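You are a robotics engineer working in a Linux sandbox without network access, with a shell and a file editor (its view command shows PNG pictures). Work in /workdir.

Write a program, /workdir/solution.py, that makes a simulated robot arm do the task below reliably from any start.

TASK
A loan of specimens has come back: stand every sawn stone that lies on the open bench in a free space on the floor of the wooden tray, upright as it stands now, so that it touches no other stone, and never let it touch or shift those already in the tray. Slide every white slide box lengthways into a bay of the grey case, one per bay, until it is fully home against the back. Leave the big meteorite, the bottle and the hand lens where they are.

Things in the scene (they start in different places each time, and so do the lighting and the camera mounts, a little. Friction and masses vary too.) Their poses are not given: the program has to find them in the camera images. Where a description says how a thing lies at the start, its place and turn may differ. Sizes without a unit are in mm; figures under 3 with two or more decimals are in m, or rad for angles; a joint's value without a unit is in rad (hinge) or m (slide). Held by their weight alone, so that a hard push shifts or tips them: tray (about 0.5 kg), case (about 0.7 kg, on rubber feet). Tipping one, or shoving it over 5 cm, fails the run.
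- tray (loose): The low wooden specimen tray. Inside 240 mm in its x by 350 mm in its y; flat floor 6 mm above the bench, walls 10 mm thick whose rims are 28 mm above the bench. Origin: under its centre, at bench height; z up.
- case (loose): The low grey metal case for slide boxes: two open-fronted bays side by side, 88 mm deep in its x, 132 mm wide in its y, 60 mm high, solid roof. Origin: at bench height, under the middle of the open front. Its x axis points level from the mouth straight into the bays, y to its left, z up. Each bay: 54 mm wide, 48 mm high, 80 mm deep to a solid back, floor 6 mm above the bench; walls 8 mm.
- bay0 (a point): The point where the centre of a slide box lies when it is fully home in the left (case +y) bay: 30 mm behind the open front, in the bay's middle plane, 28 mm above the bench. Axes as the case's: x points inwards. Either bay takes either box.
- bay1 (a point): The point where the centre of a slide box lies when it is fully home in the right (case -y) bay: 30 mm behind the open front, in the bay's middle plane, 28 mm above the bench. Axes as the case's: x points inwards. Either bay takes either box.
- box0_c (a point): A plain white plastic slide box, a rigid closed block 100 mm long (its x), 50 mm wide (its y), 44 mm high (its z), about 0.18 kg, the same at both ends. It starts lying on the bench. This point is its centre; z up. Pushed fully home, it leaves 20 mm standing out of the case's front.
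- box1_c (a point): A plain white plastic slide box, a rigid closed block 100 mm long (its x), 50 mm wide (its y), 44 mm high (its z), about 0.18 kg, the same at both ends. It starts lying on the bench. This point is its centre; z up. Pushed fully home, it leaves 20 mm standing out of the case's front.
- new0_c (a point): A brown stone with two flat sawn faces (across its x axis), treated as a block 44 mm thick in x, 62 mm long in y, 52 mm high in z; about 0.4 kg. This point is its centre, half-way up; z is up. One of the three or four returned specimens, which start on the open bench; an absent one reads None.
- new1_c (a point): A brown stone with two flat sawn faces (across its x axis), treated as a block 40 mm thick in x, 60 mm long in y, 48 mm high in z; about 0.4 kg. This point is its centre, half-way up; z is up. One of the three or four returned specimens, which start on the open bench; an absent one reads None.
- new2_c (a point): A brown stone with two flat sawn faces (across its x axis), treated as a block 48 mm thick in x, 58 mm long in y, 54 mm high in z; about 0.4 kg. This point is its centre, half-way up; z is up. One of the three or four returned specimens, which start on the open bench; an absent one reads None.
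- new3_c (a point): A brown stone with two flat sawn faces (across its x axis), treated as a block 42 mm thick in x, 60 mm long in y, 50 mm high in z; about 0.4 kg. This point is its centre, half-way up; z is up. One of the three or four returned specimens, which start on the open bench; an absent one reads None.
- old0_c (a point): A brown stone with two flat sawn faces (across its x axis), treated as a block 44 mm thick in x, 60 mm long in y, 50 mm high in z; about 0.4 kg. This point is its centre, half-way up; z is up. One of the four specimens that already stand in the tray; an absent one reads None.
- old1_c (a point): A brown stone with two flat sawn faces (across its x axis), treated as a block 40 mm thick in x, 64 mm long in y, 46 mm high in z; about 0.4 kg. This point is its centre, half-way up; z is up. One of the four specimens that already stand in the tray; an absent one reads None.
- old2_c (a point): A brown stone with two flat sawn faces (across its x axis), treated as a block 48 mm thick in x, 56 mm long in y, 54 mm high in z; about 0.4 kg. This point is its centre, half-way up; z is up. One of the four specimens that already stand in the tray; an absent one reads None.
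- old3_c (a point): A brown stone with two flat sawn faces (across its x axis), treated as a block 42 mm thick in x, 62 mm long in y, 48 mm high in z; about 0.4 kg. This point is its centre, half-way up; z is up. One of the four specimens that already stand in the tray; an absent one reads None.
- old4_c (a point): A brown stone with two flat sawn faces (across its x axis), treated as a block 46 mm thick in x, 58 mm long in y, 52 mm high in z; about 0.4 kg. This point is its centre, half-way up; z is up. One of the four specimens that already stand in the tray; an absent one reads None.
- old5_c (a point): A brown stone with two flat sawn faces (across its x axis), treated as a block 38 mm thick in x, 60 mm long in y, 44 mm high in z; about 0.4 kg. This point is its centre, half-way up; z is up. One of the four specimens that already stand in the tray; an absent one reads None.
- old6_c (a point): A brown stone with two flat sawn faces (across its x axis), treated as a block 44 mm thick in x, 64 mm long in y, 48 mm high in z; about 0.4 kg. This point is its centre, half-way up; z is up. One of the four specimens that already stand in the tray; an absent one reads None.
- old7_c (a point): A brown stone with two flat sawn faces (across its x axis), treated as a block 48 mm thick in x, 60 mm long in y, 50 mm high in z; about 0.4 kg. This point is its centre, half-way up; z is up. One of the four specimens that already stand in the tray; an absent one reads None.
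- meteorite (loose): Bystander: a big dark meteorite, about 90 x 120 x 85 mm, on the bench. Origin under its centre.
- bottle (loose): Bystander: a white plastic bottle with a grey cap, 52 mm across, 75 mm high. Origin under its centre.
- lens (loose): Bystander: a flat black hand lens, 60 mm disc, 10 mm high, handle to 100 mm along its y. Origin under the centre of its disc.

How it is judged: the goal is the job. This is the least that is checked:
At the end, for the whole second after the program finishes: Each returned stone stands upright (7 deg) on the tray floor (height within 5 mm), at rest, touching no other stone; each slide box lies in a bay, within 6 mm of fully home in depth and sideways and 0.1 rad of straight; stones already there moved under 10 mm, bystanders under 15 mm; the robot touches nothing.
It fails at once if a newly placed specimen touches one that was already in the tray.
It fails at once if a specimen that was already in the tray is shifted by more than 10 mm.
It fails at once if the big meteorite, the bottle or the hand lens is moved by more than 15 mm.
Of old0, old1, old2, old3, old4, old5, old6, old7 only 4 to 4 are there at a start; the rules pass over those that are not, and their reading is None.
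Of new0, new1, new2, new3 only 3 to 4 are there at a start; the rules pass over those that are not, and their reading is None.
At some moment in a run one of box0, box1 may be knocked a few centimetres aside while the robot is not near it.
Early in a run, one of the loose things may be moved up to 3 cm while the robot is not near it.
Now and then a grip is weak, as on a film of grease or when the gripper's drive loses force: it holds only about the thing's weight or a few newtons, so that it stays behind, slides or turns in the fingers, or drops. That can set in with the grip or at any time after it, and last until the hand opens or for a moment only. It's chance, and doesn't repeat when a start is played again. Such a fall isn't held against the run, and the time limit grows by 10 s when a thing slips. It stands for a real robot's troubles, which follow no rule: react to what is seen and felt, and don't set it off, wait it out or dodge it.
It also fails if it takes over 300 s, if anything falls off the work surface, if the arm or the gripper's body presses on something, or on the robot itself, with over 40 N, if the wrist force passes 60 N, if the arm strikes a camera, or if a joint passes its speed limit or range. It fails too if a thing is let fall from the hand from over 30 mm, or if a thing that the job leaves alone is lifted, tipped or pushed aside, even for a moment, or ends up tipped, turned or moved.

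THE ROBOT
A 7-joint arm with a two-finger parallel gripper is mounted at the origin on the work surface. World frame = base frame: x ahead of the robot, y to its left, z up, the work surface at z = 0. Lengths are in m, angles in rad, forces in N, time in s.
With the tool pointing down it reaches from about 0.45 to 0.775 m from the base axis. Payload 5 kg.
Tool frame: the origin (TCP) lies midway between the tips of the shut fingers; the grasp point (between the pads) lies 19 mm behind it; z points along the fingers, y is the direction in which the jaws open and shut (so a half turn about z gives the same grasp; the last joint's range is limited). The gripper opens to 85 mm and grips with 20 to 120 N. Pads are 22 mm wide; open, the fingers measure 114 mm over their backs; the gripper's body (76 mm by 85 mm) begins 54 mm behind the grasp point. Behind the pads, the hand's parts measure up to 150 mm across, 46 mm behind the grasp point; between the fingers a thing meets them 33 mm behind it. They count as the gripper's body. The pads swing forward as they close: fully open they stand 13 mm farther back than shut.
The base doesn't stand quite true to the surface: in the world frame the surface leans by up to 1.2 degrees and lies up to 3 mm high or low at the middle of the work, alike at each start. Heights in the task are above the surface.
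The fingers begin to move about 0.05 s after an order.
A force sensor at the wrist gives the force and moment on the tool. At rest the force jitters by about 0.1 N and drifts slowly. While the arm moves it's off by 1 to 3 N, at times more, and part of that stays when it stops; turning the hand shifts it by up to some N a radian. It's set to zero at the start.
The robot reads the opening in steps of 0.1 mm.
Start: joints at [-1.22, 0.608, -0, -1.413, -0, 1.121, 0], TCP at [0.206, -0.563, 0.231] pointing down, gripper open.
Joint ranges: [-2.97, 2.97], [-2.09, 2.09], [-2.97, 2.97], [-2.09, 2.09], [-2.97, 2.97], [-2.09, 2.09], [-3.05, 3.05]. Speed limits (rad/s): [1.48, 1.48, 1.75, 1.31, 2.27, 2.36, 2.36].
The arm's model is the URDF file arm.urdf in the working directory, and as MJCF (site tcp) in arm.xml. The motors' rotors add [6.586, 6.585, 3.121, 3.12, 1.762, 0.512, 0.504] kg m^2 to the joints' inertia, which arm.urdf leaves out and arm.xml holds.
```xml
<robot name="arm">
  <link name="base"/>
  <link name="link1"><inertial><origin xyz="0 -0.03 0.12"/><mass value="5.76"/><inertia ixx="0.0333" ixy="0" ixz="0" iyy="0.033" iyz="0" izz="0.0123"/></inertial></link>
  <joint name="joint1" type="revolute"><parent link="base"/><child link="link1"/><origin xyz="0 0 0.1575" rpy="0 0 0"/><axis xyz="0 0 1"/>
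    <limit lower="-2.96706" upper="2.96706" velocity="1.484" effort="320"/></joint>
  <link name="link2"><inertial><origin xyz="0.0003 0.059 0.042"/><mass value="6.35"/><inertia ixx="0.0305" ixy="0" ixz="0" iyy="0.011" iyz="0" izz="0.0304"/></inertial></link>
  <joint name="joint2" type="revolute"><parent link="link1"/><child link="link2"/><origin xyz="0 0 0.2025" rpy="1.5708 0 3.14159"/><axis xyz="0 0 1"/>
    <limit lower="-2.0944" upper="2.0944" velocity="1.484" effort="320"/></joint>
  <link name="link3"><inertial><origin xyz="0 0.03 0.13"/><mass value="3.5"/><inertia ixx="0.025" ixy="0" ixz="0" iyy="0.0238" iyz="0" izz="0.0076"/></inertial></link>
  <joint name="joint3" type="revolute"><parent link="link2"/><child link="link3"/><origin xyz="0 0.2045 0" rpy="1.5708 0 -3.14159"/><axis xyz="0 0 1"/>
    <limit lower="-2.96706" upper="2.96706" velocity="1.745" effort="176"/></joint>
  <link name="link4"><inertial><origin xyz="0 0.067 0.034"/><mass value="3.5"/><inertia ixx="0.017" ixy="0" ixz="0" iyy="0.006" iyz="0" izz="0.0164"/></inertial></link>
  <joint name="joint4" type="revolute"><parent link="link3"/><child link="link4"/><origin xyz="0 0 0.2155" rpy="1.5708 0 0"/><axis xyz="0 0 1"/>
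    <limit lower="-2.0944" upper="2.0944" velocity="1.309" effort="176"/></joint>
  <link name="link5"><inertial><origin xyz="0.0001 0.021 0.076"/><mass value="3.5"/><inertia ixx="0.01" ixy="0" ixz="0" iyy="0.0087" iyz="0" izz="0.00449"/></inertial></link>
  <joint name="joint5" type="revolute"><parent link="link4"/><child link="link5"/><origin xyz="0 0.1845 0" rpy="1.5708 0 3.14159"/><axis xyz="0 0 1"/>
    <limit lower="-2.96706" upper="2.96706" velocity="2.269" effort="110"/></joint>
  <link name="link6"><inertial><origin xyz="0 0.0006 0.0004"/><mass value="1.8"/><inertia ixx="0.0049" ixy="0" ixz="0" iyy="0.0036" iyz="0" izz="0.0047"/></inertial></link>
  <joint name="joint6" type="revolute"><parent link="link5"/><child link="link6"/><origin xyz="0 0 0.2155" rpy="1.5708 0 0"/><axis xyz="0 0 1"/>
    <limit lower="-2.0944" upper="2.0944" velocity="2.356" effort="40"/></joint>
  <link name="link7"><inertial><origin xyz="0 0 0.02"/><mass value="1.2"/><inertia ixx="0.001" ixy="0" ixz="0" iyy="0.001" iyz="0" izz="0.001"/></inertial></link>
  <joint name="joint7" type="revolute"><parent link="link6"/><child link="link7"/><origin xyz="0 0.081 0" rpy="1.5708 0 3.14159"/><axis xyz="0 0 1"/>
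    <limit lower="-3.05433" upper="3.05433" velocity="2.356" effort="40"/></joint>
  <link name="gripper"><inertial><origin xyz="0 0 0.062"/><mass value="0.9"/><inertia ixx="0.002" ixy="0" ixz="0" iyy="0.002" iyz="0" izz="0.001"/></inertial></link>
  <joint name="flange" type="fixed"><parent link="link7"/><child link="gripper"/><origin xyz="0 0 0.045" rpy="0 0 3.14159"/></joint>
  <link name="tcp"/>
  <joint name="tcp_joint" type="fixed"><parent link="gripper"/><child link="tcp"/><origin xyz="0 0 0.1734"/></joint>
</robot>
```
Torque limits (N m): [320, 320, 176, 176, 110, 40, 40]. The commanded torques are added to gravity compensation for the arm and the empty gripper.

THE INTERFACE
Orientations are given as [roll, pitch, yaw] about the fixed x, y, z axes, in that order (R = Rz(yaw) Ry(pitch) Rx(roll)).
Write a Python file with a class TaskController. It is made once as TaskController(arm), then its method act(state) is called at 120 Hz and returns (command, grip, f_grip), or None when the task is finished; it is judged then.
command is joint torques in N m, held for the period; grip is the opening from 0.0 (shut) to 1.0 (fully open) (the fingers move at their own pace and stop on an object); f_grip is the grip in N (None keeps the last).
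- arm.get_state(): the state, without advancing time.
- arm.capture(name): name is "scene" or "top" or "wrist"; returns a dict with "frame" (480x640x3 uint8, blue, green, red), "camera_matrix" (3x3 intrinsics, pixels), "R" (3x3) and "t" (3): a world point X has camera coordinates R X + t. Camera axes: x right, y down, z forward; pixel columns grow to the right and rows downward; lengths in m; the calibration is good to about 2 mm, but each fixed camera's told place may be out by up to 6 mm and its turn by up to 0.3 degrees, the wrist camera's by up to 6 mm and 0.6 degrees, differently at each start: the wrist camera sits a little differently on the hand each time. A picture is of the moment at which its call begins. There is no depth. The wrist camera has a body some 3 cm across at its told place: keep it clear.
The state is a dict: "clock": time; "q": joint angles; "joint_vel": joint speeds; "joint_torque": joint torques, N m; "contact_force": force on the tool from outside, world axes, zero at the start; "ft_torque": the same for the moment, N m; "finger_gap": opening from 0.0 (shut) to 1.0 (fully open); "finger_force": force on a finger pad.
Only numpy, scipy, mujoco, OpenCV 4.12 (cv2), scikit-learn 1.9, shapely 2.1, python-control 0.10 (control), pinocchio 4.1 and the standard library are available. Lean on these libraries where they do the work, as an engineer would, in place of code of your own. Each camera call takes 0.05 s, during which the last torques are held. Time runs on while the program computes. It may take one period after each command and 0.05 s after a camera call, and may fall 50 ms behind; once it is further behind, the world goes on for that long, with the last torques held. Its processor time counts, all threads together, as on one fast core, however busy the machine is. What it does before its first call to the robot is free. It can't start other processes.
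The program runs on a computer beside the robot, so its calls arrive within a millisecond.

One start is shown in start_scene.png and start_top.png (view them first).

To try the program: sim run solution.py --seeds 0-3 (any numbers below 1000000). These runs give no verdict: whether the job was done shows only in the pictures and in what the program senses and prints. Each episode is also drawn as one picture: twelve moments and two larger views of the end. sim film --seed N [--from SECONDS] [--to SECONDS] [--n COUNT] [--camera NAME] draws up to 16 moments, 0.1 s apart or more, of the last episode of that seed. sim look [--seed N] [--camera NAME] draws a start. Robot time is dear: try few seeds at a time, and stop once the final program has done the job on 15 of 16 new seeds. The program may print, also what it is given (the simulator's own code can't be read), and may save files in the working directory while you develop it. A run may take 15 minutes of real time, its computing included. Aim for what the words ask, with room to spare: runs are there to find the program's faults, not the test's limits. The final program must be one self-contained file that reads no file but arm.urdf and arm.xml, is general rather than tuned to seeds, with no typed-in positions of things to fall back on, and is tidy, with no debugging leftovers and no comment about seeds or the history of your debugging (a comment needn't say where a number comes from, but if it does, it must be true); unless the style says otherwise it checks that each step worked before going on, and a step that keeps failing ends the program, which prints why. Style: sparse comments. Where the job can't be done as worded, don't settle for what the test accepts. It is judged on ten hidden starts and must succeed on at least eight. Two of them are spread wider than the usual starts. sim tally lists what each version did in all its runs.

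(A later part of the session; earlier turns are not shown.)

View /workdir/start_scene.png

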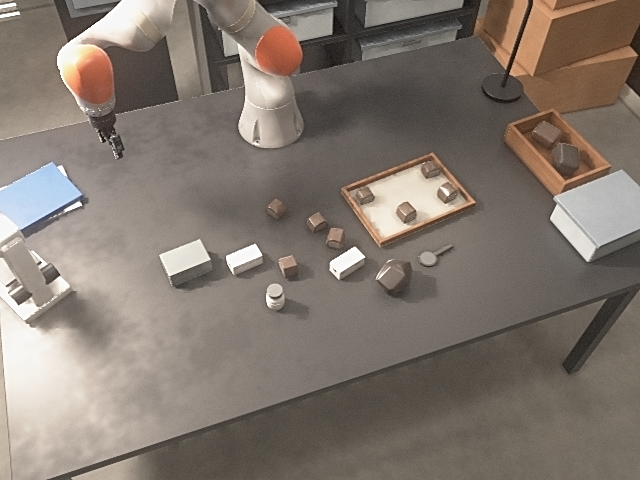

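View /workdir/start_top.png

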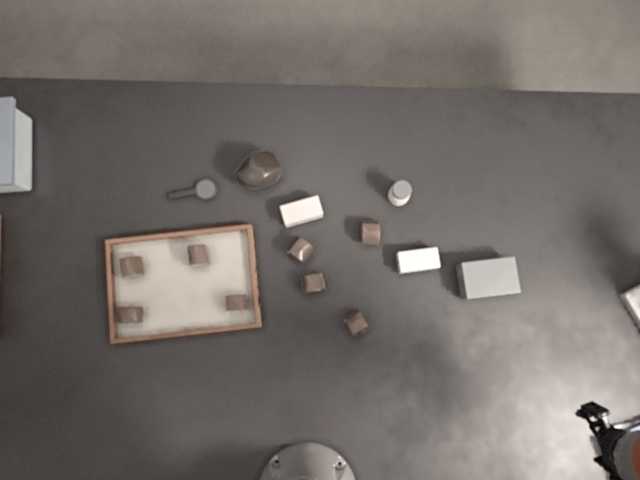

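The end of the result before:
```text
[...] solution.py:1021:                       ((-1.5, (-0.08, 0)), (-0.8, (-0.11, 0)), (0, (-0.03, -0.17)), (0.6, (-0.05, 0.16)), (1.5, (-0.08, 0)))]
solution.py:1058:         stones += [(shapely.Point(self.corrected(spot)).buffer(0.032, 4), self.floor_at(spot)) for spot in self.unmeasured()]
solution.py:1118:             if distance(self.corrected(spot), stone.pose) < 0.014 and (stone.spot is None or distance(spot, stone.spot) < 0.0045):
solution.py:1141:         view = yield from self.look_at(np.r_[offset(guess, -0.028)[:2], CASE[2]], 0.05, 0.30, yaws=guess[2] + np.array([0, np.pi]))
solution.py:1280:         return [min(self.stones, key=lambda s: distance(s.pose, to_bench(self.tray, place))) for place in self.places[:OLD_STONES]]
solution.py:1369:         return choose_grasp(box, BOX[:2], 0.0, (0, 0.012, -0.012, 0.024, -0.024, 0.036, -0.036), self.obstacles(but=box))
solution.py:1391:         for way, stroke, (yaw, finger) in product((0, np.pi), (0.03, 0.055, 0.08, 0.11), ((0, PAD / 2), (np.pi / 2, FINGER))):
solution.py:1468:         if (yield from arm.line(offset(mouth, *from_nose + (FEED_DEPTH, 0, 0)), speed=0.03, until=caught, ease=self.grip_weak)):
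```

```bash
cd /workdir && wc -l solution.py && sed -n 1,520p solution.py
```

```bash
cd /workdir && sed -n 520,1000p solution.py
```

```bash
cd /workdir && sed -n 1000,1500p solution.py
```

```text
1492 solution.py
"""Stand the returned stones in the tray and slide the slide boxes into the case.

The top camera gives the layout; the wrist camera, calibrated on the case and the tray,
measures each thing before it is handled. Positions are in the bench frame (z = 0 on the
leaning surface) and a planar pose is (x, y, yaw).
"""
from collections import deque
from contextlib import suppress
from dataclasses import dataclass, replace
from itertools import combinations, product

import cv2
import mujoco
import numpy as np
import shapely
from scipy import ndimage, sparse
from scipy.optimize import least_squares
from scipy.sparse.csgraph import dijkstra
from scipy.spatial.transform import Rotation

cv2.setNumThreads(1)

# Length in x, length in y, height.
TRAY = (0.260, 0.370, 0.028)
CASE = (0.088, 0.132, 0.060)
BOX = (0.100, 0.050, 0.044)
STONE = (0.048, 0.060, 0.054)
TRAY_WALL = 0.010
FLOOR = 0.006
BAY_Y = (0.031, -0.031)
BAY_DEPTH = 0.080
ENTERED = 0.003  # a box measured deeper than this rests on the bay's floor
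OLD_STONES = 4
FEWEST_RETURNED = 3
IMAGE_WIDTH = 640
FINGER_ROW = 292  # the wrist picture is free of the hand above this row


class StepFailed(Exception):
    pass


def wrap(angle):
    return (angle + np.pi) % (2 * np.pi) - np.pi


def turn(yaw):
    c, s = np.cos(yaw), np.sin(yaw)
    return np.array([[c, -s], [s, c]])


def to_bench(pose, local):
    return np.asarray(local) @ turn(pose[2]).T + pose[:2]


def to_local(pose, points):
    return (np.asarray(points) - pose[:2]) @ turn(pose[2])


def offset(pose, x=0.0, y=0.0, yaw=0.0):
    return np.r_[to_bench(pose, (x, y)), pose[2] + yaw]


def distance(a, b):
    return float(np.hypot(a[0] - b[0], a[1] - b[1]))


def at_height(xy, z):
    xy = np.asarray(xy, float)
    return np.concatenate([xy, np.broadcast_to(z, xy.shape[:-1])[..., None]], axis=-1)


def corners(size):
    return np.array([[1, -1], [1, 1], [-1, 1], [-1, -1]]) * np.asarray(size[:2]) / 2


def rectangle(pose, size):
    return shapely.polygons(to_bench(pose, corners(size)))


def disc(radius):
    return cv2.getStructuringElement(cv2.MORPH_ELLIPSE, (2 * radius + 1, 2 * radius + 1))


# ---------------------------------------------------------------- cameras

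class Rig:
    """Corrections to the told geometry: wrist camera turn and shift, bench lean and height."""
    SPREAD = np.array([0.008] * 3 + [0.004] * 3 + [0.015] * 3)

    def __init__(self, params=np.zeros(9)):
        self.params = np.array(params)
        self.camera_turn = Rotation.from_rotvec(self.params[:3]).as_matrix()
        self.camera_shift = self.params[3:6]
        self.bench_turn = Rotation.from_rotvec([*self.params[6:8], 0]).as_matrix()
        self.bench_shift = np.array([0, 0, self.params[8]])


class View:
    def __init__(self, shot, rig, on_wrist):
        self.shot, self.on_wrist = shot, on_wrist
        self.K = np.asarray(shot["camera_matrix"], float)
        self.rows = FINGER_ROW if on_wrist else shot["frame"].shape[0]
        self.use(rig)
        colour = cv2.GaussianBlur(shot["frame"].astype(np.float32), (0, 0), 0.8)
        self.grey = colour.mean(axis=2) / 255
        self.red = colour[..., 2] / 255
        self.log_grey = np.log(self.grey + 0.05)
        redness = np.log((colour[..., 2] + 8) / (colour[..., 1] + 8))
        self.redness = redness - np.median(redness[:self.rows:4, ::4])
        # Weighting by brightness undoes the bleaching by white highlights.
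        green = colour[..., 1]
        self.brown = self.redness * (green / np.median(green[:self.rows:4, ::4])) ** 1.5

    def use(self, rig):
        R, t = np.asarray(self.shot["R"]), np.asarray(self.shot["t"])
        R, t = R @ rig.bench_turn, R @ rig.bench_shift + t
        if self.on_wrist:
            R, t = rig.camera_turn @ R, rig.camera_turn @ t + rig.camera_shift
        self.R, self.t, self.centre = R, t, -R.T @ t

    def project(self, points):
        p = (np.asarray(points) @ self.R.T + self.t) @ self.K.T
        return p[..., :2] / p[..., 2:]

    def on_plane(self, pixels, z):
        d = at_height(pixels, 1.0) @ np.linalg.inv(self.K).T @ self.R
        return self.centre[:2] + d[..., :2] * (z - self.centre[2]) / d[..., 2:]

    def sees(self, pixels, border):
        far = np.array([self.grey.shape[1], self.rows]) - border
        return np.all((pixels > border) & (pixels < far), axis=-1)


class Plan:
    """A picture resampled on a level plane: columns along the pose's x, rows along its y."""

    def __init__(self, view, pose, half, z, step):
        self.pose, self.step = np.asarray(pose, float), step
        self.middle = np.round(np.broadcast_to(half, 2) / step).astype(int)
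        axes = np.vstack([turn(pose[2]) * step, [0, 0]])
        origin = at_height(self.bench((0, 0)), z)
        self.H = view.K @ np.c_[view.R @ axes, view.R @ origin + view.t]

    def sample(self, image):
        return cv2.warpPerspective(image, self.H, tuple(2 * self.middle + 1),
                                   flags=cv2.INTER_LINEAR | cv2.WARP_INVERSE_MAP,
                                   borderMode=cv2.BORDER_REPLICATE)

    def bench(self, cells):
        return to_bench(self.pose, (np.asarray(cells) - self.middle) * self.step)

    def cells(self, points):
        return to_local(self.pose, points) / self.step + self.middle

    def mask(self, shapes):
        mask = np.zeros(2 * self.middle[::-1] + 1, np.uint8)
        for shape in shapes:
            cv2.fillPoly(mask, [np.round(self.cells(shape.exterior.coords)).astype(np.int32)], 1)
        return mask > 0


def peaks(score, radius, least):
    rows, cols = np.nonzero((score >= cv2.dilate(score, disc(radius))) & (score > least))
    order = np.argsort(-score[rows, cols])
    return np.c_[cols, rows][order], score[rows, cols][order]


# ---------------------------------------------------------------- rectangles

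def search_rectangles(view, image, size, centre, reach, yaws, step, signed=True):
    """Candidate (score, pose) for a top face, best first, by the edges along its four sides."""
    a, b = (int(round(s / 2 / step)) for s in size[:2])
    found = []
    for yaw in yaws:
        span = np.abs(turn(yaw)) @ np.broadcast_to(reach, 2) + np.array(size[:2]) / 2 + 2 * step
        plan = Plan(view, (*centre[:2], yaw), span, size[2], step)
        flat = plan.sample(image)
        gx, gy = (cv2.Sobel(flat, cv2.CV_32F, dx, 1 - dx, scale=0.25) for dx in (1, 0))
        gx, gy = (g / (np.abs(g) + 0.12) for g in (gx, gy))
        gx = cv2.blur(gx, (1, 2 * int(0.85 * b) + 1))[b:-b]
        gy = cv2.blur(gy, (2 * int(0.85 * a) + 1, 1))[:, a:-a]
        sides = [gx[:, :-2 * a], -gx[:, 2 * a:], gy[:-2 * b], -gy[2 * b:]]
        score = sum(side if signed else np.abs(side) for side in sides) / 4
        cells, values = peaks(score, 2, max(0.1, 0.5 * score.max()))
        found += [(v, np.r_[xy, yaw]) for v, xy in zip(values[:12], plan.bench(cells[:12] + (a, b)))]
    return sorted(found, key=lambda item: -item[0])


def trace_edge(view, image, ends, reach, signed):
    """Two pixels on the picture's edge near a 3D segment that has its face on the left, or None."""
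    points = view.project(np.linspace(*ends, 40))
    points = points[view.sees(points, reach + 1)]
    if len(points) < 12:
        return None
    along = (points[-1] - points[0]) / distance(points[-1], points[0])
    outward = np.array([-along[1], along[0]])
    steps = np.arange(-reach, reach + 0.1, 0.5)
    grid = (points[:, None] + steps[:, None] * outward).astype(np.float32)
    fall = -np.gradient(cv2.remap(image, grid, None, cv2.INTER_CUBIC), axis=1)
    rows = np.arange(len(fall))
    if not signed:
        fall *= np.sign(fall[rows, np.abs(fall).argmax(axis=1)].sum())
    k = fall[:, 1:-1].argmax(axis=1) + 1
    before, top, after = (fall[rows, k + i] for i in (-1, 0, 1))
    shift = np.clip((after - before) / (2 * (2 * top - before - after) + 1e-9), -1, 1)
    hits = (points + (steps[k] + 0.5 * shift)[:, None] * outward)[top > 0.003]
    if len(hits) < 10:
        return None
    line = cv2.fitLine(hits.astype(np.float32), cv2.DIST_WELSCH, 0.8, 0.01, 0.01).ravel()
    direction, origin = line[:2], line[2:]
    hits = hits[np.abs((hits - origin) @ (-direction[1], direction[0])) < 0.8]
    if len(hits) < 0.5 * len(points):
        return None
    extent = (hits - origin) @ direction
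    return origin + np.outer([extent.min(), extent.max()], direction)


class Outline:
    """The traced sides of a rectangular top face in one view."""

    def __init__(self, view, image, pose, size, reach, signed=True, up_to=None):
        self.view, self.size, self.sides = view, size, {}
        quad = corners(size)
        if up_to is not None:
            quad[:2, 0] = up_to
        for side in range(0 if up_to is None else 1, 4):
            a, b = quad[side], quad[(side + 1) % 4]
            ends = at_height(to_bench(pose, [a + 0.06 * (b - a), b + 0.06 * (a - b)]), size[2])
            pixels = trace_edge(view, image, ends, reach, signed)
            if pixels is not None:
                self.sides[side] = pixels

    def errors(self, pose, rise=0.0, pitch=0.0):
        """Pixel distances from the traced sides to those of the face at this pose."""
        quad = corners(self.size)
        quad = self.view.project(at_height(to_bench(pose, quad), self.size[2] + rise - pitch * quad[:, 0]))
        out = []
        for side, pixels in self.sides.items():
            d = quad[(side + 1) % 4] - quad[side]
            out.append((pixels - quad[side]) @ (-d[1], d[0]) / np.hypot(*d))
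        return np.concatenate(out)


def fit_rectangle(view, image, pose, size, signed=True, up_to=None, reaches=(6, 3)):
    for reach in reaches:
        outline = Outline(view, image, pose, size, reach, signed, up_to)
        if len(outline.sides) < 3:
            return None
        pose = least_squares(outline.errors, pose, x_scale=(1, 1, 20), loss="soft_l1").x
    return pose, outline


def measure_rectangle(view, guess, size, reach, pixel_reaches=(6, 3)):
    """Pose and outline of the tray, the case or a box lying within reach of the guess."""
    coarse, fine = (view.brown, view.red) if size == TRAY else (view.log_grey, view.grey)
    step, swing = (0.003, 0.015) if size == TRAY else (0.002, 0.035)
    signed = size != CASE
    found = search_rectangles(view, cv2.blur(coarse, (3, 3)), size, guess, reach,
                              guess[2] + swing * np.arange(-5, 6), step, signed)
    for _, pose in found[:3]:
        fit = fit_rectangle(view, fine, pose, size, signed, reaches=pixel_reaches)
        if fit:
            return fit
    raise StepFailed("the wrist camera does not see the outline it was sent to measure")


def fit_rig(sightings):
    """Fit the rig to (pose, outlines) pairs, each of one still object; return it, their poses and the pixel error."""
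    def errors(x):
        rig = Rig(x[:9])
        out = [0.3 * x[:9] / Rig.SPREAD]
        for (_, outlines), pose in zip(sightings, x[9:].reshape(-1, 3)):
            for outline in outlines:
                outline.view.use(rig)
                out.append(outline.errors(pose))
        return np.concatenate(out)

    start = np.concatenate([np.zeros(9)] + [pose for pose, _ in sightings])
    x = least_squares(errors, start, x_scale="jac", max_nfev=6).x
    x = least_squares(errors, x, x_scale="jac", loss="cauchy", f_scale=0.4, max_nfev=12).x
    return Rig(x[:9]), x[9:].reshape(-1, 3), np.percentile(np.abs(errors(x)[9:]), 75)


# ---------------------------------------------------------------- layout from the top camera

WORK_CENTRE, WORK_HALF = np.array([0.59, 0.0, 0.0]), np.array([0.37, 0.70])


def in_work_area(xy, border=0.0):
    radius = np.linalg.norm(xy[..., :2], axis=-1)
    return (radius > 0.33) & (radius < 0.98) & np.all(np.abs(xy[..., :2] - WORK_CENTRE[:2]) < WORK_HALF - border, axis=-1)


@dataclass
class Layout:
    tray: np.ndarray
    case: np.ndarray
    boxes: list
    stones: list
    meteorite: shapely.Polygon
    bottle: shapely.Polygon
    lens: shapely.Polygon


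def find_large(view, size, last, avoid):
    coarse, fine = (view.brown, view.red) if size == TRAY else (view.log_grey, view.log_grey)
    searches = [(WORK_CENTRE, WORK_HALF - 0.08, np.arange(-np.pi / 2, np.pi / 2, 0.05), 0.005)]
    if last is not None:
        searches.insert(0, (last, 0.05, last[2] + 0.03 * np.arange(-7, 8), 0.0025))
    for search in searches:
        for _, pose in search_rectangles(view, cv2.blur(coarse, (3, 3)), size, *search, signed=size == TRAY):
            core = rectangle(pose, size).buffer(-0.01)
            if in_work_area(pose) and not any(core.intersects(shape) for shape in avoid):
                if fit := fit_rectangle(view, fine, pose, size, signed=False):
                    return fit[0]
    raise StepFailed(f"the top camera does not see the {'tray' if size == TRAY else 'case'}")


def find_boxes(view, count, avoid):
    boxes, avoid = [], list(avoid)
    if count:
        for score, pose in search_rectangles(view, view.log_grey, BOX, WORK_CENTRE, WORK_HALF - 0.05,
                                             np.arange(0, np.pi, np.pi / 24), 0.004):
            core = rectangle(pose, (0.07, 0.03))
            if score > 0.3 and in_work_area(pose) and not any(core.intersects(s) for s in avoid):
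                fit = fit_rectangle(view, view.log_grey, pose, BOX)
                boxes.append(fit[0] if fit and distance(fit[0], pose) < 0.008 else pose)
                avoid.append(rectangle(boxes[-1], BOX))
                if len(boxes) == count:
                    break
    return boxes


def tray_walls(tray):
    outer, inner = corners(TRAY), corners(np.array(TRAY) - 2 * TRAY_WALL)
    return [shapely.Polygon(to_bench(tray, [outer[i - 1], outer[i], inner[i], inner[i - 1]])) for i in range(4)]


def shadow(view, shape, height, z):
    """What a prism standing on the bench covers of the plane at height z, as this view sees it."""
    foot = np.array(shape.exterior.coords) - view.centre[:2]
    scales = [(view.centre[2] - z) / (view.centre[2] - level) for level in (0, height)]
    return shapely.MultiPoint(view.centre[:2] + np.vstack([foot * scale for scale in scales])).convex_hull


def find_stones(view, tray, avoid, least):
    plan = Plan(view, WORK_CENTRE, WORK_HALF, 0.04, 0.0025)
    brown = plan.sample(view.brown)
    walls = plan.mask([shadow(view, wall, TRAY[2], 0.04).buffer(0.004) for wall in tray_walls(tray)])
    inside = plan.mask([rectangle(tray, TRAY)]) & ~walls
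    level = np.percentile(brown[inside], 95)
    score = cv2.GaussianBlur(np.clip(brown / level - 0.3, 0, 0.6) / 0.6 * ~(walls | plan.mask(avoid)), (0, 0), 5)
    stones = []
    for cell in peaks(score, 12, least)[0]:
        centre = plan.bench(cell)
        if (inside[cell[1], cell[0]] or in_work_area(centre)) and all(distance(centre, other) > 0.035 for other in stones):
            stones.append(centre)
    return stones


def find_meteorite(view, avoid):
    plan = Plan(view, WORK_CENTRE, WORK_HALF, 0.04, 0.0025)
    tinted = cv2.blur(plan.sample(np.maximum(view.brown, 0.6 * view.redness)), (3, 3)) > 0.018
    tinted = (tinted & ~plan.mask(avoid)).astype(np.uint8)
    tinted = cv2.morphologyEx(cv2.morphologyEx(tinted, cv2.MORPH_OPEN, disc(2)), cv2.MORPH_CLOSE, disc(6))
    edges = np.hypot(*np.gradient(cv2.blur(plan.sample(view.log_grey), (2, 2)))) > 0.03
    score = cv2.GaussianBlur(tinted.astype(np.float32), (0, 0), 12)
    textured = cv2.blur(edges.astype(np.float32), (41, 41)) > 0.08
    for cell in peaks(score * textured, 8, 0.35)[0]:
        centre = plan.bench(cell)
        if in_work_area(centre):
            body = cv2.morphologyEx(tinted, cv2.MORPH_OPEN, disc(5))
            highlights = edges & (cv2.dilate(body, disc(7)) > 0) & ~plan.mask(avoid)
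            points = plan.bench(np.argwhere(body | highlights)[:, ::-1])
            return shapely.MultiPoint(points[np.hypot(*(points - centre).T) < 0.066]).convex_hull.buffer(0.002, 2)
    raise StepFailed("the top camera does not see the meteorite")


def find_round_things(view, avoid):
    """Footprints of the bottle and the lens: the two best bright discs, the brighter first."""
    plan = Plan(view, WORK_CENTRE, WORK_HALF, 0.06, 0.0025)
    flat = plan.sample(view.log_grey)
    gx, gy = (cv2.Sobel(flat, cv2.CV_32F, dx, 1 - dx, scale=0.25) for dx in (1, 0))
    rims = []
    for angle in np.arange(12) * np.pi / 6:
        c, s = np.cos(angle), np.sin(angle)
        fall = cv2.dilate(-(gx * np.float32(c) + gy * np.float32(s)), disc(2))
        rims.append(np.roll(fall / (np.abs(fall) + 0.12), (-round(9.5 * s), -round(9.5 * c)), (0, 1)))
    score = cv2.blur(np.sort(rims, axis=0)[:9].mean(axis=0) * ~plan.mask(avoid), (3, 3))
    cells = []
    for cell in peaks(score, 12, 0.05)[0]:
        if in_work_area(plan.bench(cell)) and all(distance(cell, other) > 16 for other in cells):
            cells.append(cell)
    if len(cells) < 2:
        raise StepFailed("the top camera does not see the bottle and the lens")
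    brightness = cv2.dilate(cv2.blur(flat, (3, 3)), disc(9))
    bottle, lens = sorted(cells[:2], key=lambda cell: -brightness[cell[1], cell[0]])
    lens = view.on_plane(view.project(at_height(plan.bench(lens), 0.06)), 0.01)
    handles = np.array([to_bench(np.r_[lens, yaw], [(x, 0) for x in np.linspace(0.04, 0.1, 20)])
                        for yaw in np.arange(48) * np.pi / 24])
    edges = cv2.dilate(np.hypot(*np.gradient(view.log_grey)), disc(3))
    strength = cv2.remap(edges, view.project(at_height(handles, 0.005)).astype(np.float32), None, cv2.INTER_LINEAR)
    strength[shapely.contains_xy(shapely.union_all(avoid), handles[..., 0], handles[..., 1])] = 0.02
    handle = shapely.LineString([lens, handles[np.minimum(strength, 0.05).sum(axis=1).argmax(), -1]])
    bottle = [view.on_plane(view.project(at_height(plan.bench(bottle), 0.06)), z) for z in (0.055, 0.075)]
    return (shapely.LineString(bottle).buffer(0.031, 4),
            shapely.Point(lens).buffer(0.032, 4).union(handle.buffer(0.014, 2)))


def find_layout(view, last, free_boxes, stowed):
    tray = find_large(view, TRAY, last and last.tray, [])
    tray_shape = rectangle(tray, TRAY)
    case = find_large(view, CASE, last and last.case, [tray_shape])
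    known = [rectangle(case, CASE)] + stowed
    boxes = find_boxes(view, free_boxes, known + [tray_shape])
    known += [rectangle(box, BOX) for box in boxes]
    plain = [shapely.Point(stone).buffer(0.03, 4) for stone in find_stones(view, tray, known, 0.68)]
    meteorite = find_meteorite(view, [shape.buffer(0.008) for shape in known + plain + [tray_shape]])
    stones = find_stones(view, tray, known + [meteorite], 0.43)
    known += [tray_shape, meteorite] + [shapely.Point(stone).buffer(0.03, 4) for stone in stones]
    bottle, lens = find_round_things(view, [shape.buffer(0.01) for shape in known])
    return Layout(tray, case, boxes, stones, meteorite, bottle, lens)


# ---------------------------------------------------------------- close views from the wrist camera

@dataclass(eq=False)
class Stone:
    pose: np.ndarray
    size: np.ndarray
    floor: float
    spot: np.ndarray = None  # where the top camera sees it

    @property
    def shape(self):
        return rectangle(self.pose, self.size)


def stone_outline(view, centre, floor, obstacles):
    """Hulls of a stone seen from above: of its coloured part, and with its edge-on facets. None if it is not there."""
    z = floor + 0.035
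    plan = Plan(view, (*centre[:2], 0), 0.07, z, 0.001)
    near = np.hypot(*(np.indices(2 * plan.middle + 1) - plan.middle[0])) * plan.step
    core = near < 0.024
    usable = core | (near < 0.06) & ~plan.mask([shadow(view, o.shape, o.height, z).buffer(0.002) for o in obstacles])
    brown, redness, grey = (plan.sample(image) for image in (view.brown, view.redness, view.grey))
    if np.percentile(redness[core], 85) < 0.05:
        return None
    coloured = (brown > max(0.035, 0.45 * np.percentile(brown[core], 75))) | (redness > 0.11)
    glare = (grey > max(0.85, 1.2 * np.median(grey[usable & (near > 0.045)]))) & (near < 0.035)
    body = cv2.morphologyEx(((coloured | glare) & usable).astype(np.uint8), cv2.MORPH_OPEN, disc(2))
    labels = cv2.connectedComponents(body)[1]
    body = np.isin(labels, labels[core & (body > 0)])
    edges = cv2.Canny((255 * np.sqrt(grey)).astype(np.uint8), 14, 26, L2gradient=True) > 0
    fringe = edges & usable & (cv2.dilate(body.astype(np.uint8), disc(5)) > 0)
    hulls = [shapely.MultiPoint(plan.bench(np.argwhere(mask)[:, ::-1])).convex_hull for mask in (body, body | fringe)]
    return hulls if hulls[0].area > 0.0002 else None


def enclose(hull, yaw):
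    local = np.array(hull.exterior.coords) @ turn(yaw)
    middle = (local.max(axis=0) + local.min(axis=0)) / 2
    return np.r_[turn(yaw) @ middle, yaw], np.ptp(local, axis=0)


def patch_contrast(view, face, floor):
    """How clearly the upright face at this pose shows the grey patch that sawn faces have in a brown frame."""
    y, z = np.meshgrid(0.001 * np.arange(-40, 41), 0.001 * np.arange(-15, 66))
    pixels = view.project(at_height(to_bench(face, np.stack([0 * y, y], axis=-1)), z + floor))
    redness = cv2.remap(view.redness, pixels.astype(np.float32), None, cv2.INTER_LINEAR)
    posts = cv2.dilate(cv2.blur(redness, (3, 13)), np.ones((1, 7)))
    lintel = cv2.dilate(cv2.blur(redness, (21, 3)), np.ones((7, 1)))
    frame = np.min([np.roll(posts, 21, 1), np.roll(posts, -21, 1), np.roll(lintel, -15, 0)], axis=0)
    return float((frame - cv2.blur(redness, (25, 15)))[29:48, 32:49].max())


def grip_edges(view, tcp, tool, width):
    """Edge strength across a held stone's top, sampled as if it had sunk by 0, 3 ... 30 mm."""
    x, y = np.meshgrid(np.arange(-0.022, 0.04, 0.0005), np.arange(0.009 - width / 2, width / 2 - 0.009, 0.002))
    top = tcp + at_height(np.c_[x.ravel(), y.ravel()], -0.026) @ tool.T
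    pixels = view.project(top + 0.003 * np.arange(11)[:, None, None] * tool[:, 2]).astype(np.float32)
    edges = sum(np.abs(np.gradient(cv2.blur(image, (7, 1)), axis=0)) for image in (view.log_grey, 3 * view.redness))
    return cv2.remap(edges / (edges + 0.03), pixels, None, cv2.INTER_LINEAR)


def has_sunk(first, now):
    match = np.corrcoef(first[0], now)[0, 1:]
    return match[3:].max() > max(0.4, match[:2].max() + 0.2)


def box_at_bay(view, mouth):
    """Pose of a box that lies in, or lined up with, the bay with this mouth; None if there is none."""
    stub = (0.016, BOX[1], 0.047)
    found = search_rectangles(view, view.log_grey, stub, offset(mouth, -0.065), (0.06, 0.014),
                              mouth[2] + 0.06 * np.arange(-3, 4), 0.001)
    for score, end in found[:10]:
        pose = offset(end, (BOX[0] - stub[0]) / 2)
        x = to_local(mouth, pose[:2])[0]
        size = (*BOX[:2], BOX[2] + (FLOOR if x > 0.002 else 0))
        fit = score > 0.25 and fit_rectangle(view, view.grey, pose, size, up_to=min(BOX[0] / 2, -x - 0.003))
        if fit and np.abs(fit[1].errors(fit[0])).mean() < 1.5:
            depth = to_local(mouth, fit[0][:2])[0] + BOX[0] / 2
            aside = to_local(mouth, offset(fit[0], BOX[0] / 2 - max(depth, 0))[:2])[1]
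            if -0.03 < depth < BAY_DEPTH + 0.004 and abs(aside) < (0.008 if depth < ENTERED else 0.005):
                return fit[0]
    return None


def held_box(view, pose, rise):
    """(x, y, yaw, rise, pitch) of the box in the hand, from its nose and sides; None if it is far off."""
    state = np.r_[pose, 0, 0]
    for reach in (14, 10):
        outline = Outline(view, view.grey, state[:3], (*BOX[:2], BOX[2] + rise), reach)
        outline.sides.pop(2, None)
        if len(outline.sides) < 3:
            return None
        state = least_squares(lambda s: outline.errors(s[:3], *s[3:]), state, x_scale=(1, 1, 20, 1, 20)).x
    return state + (0, 0, 0, rise, 0)
```

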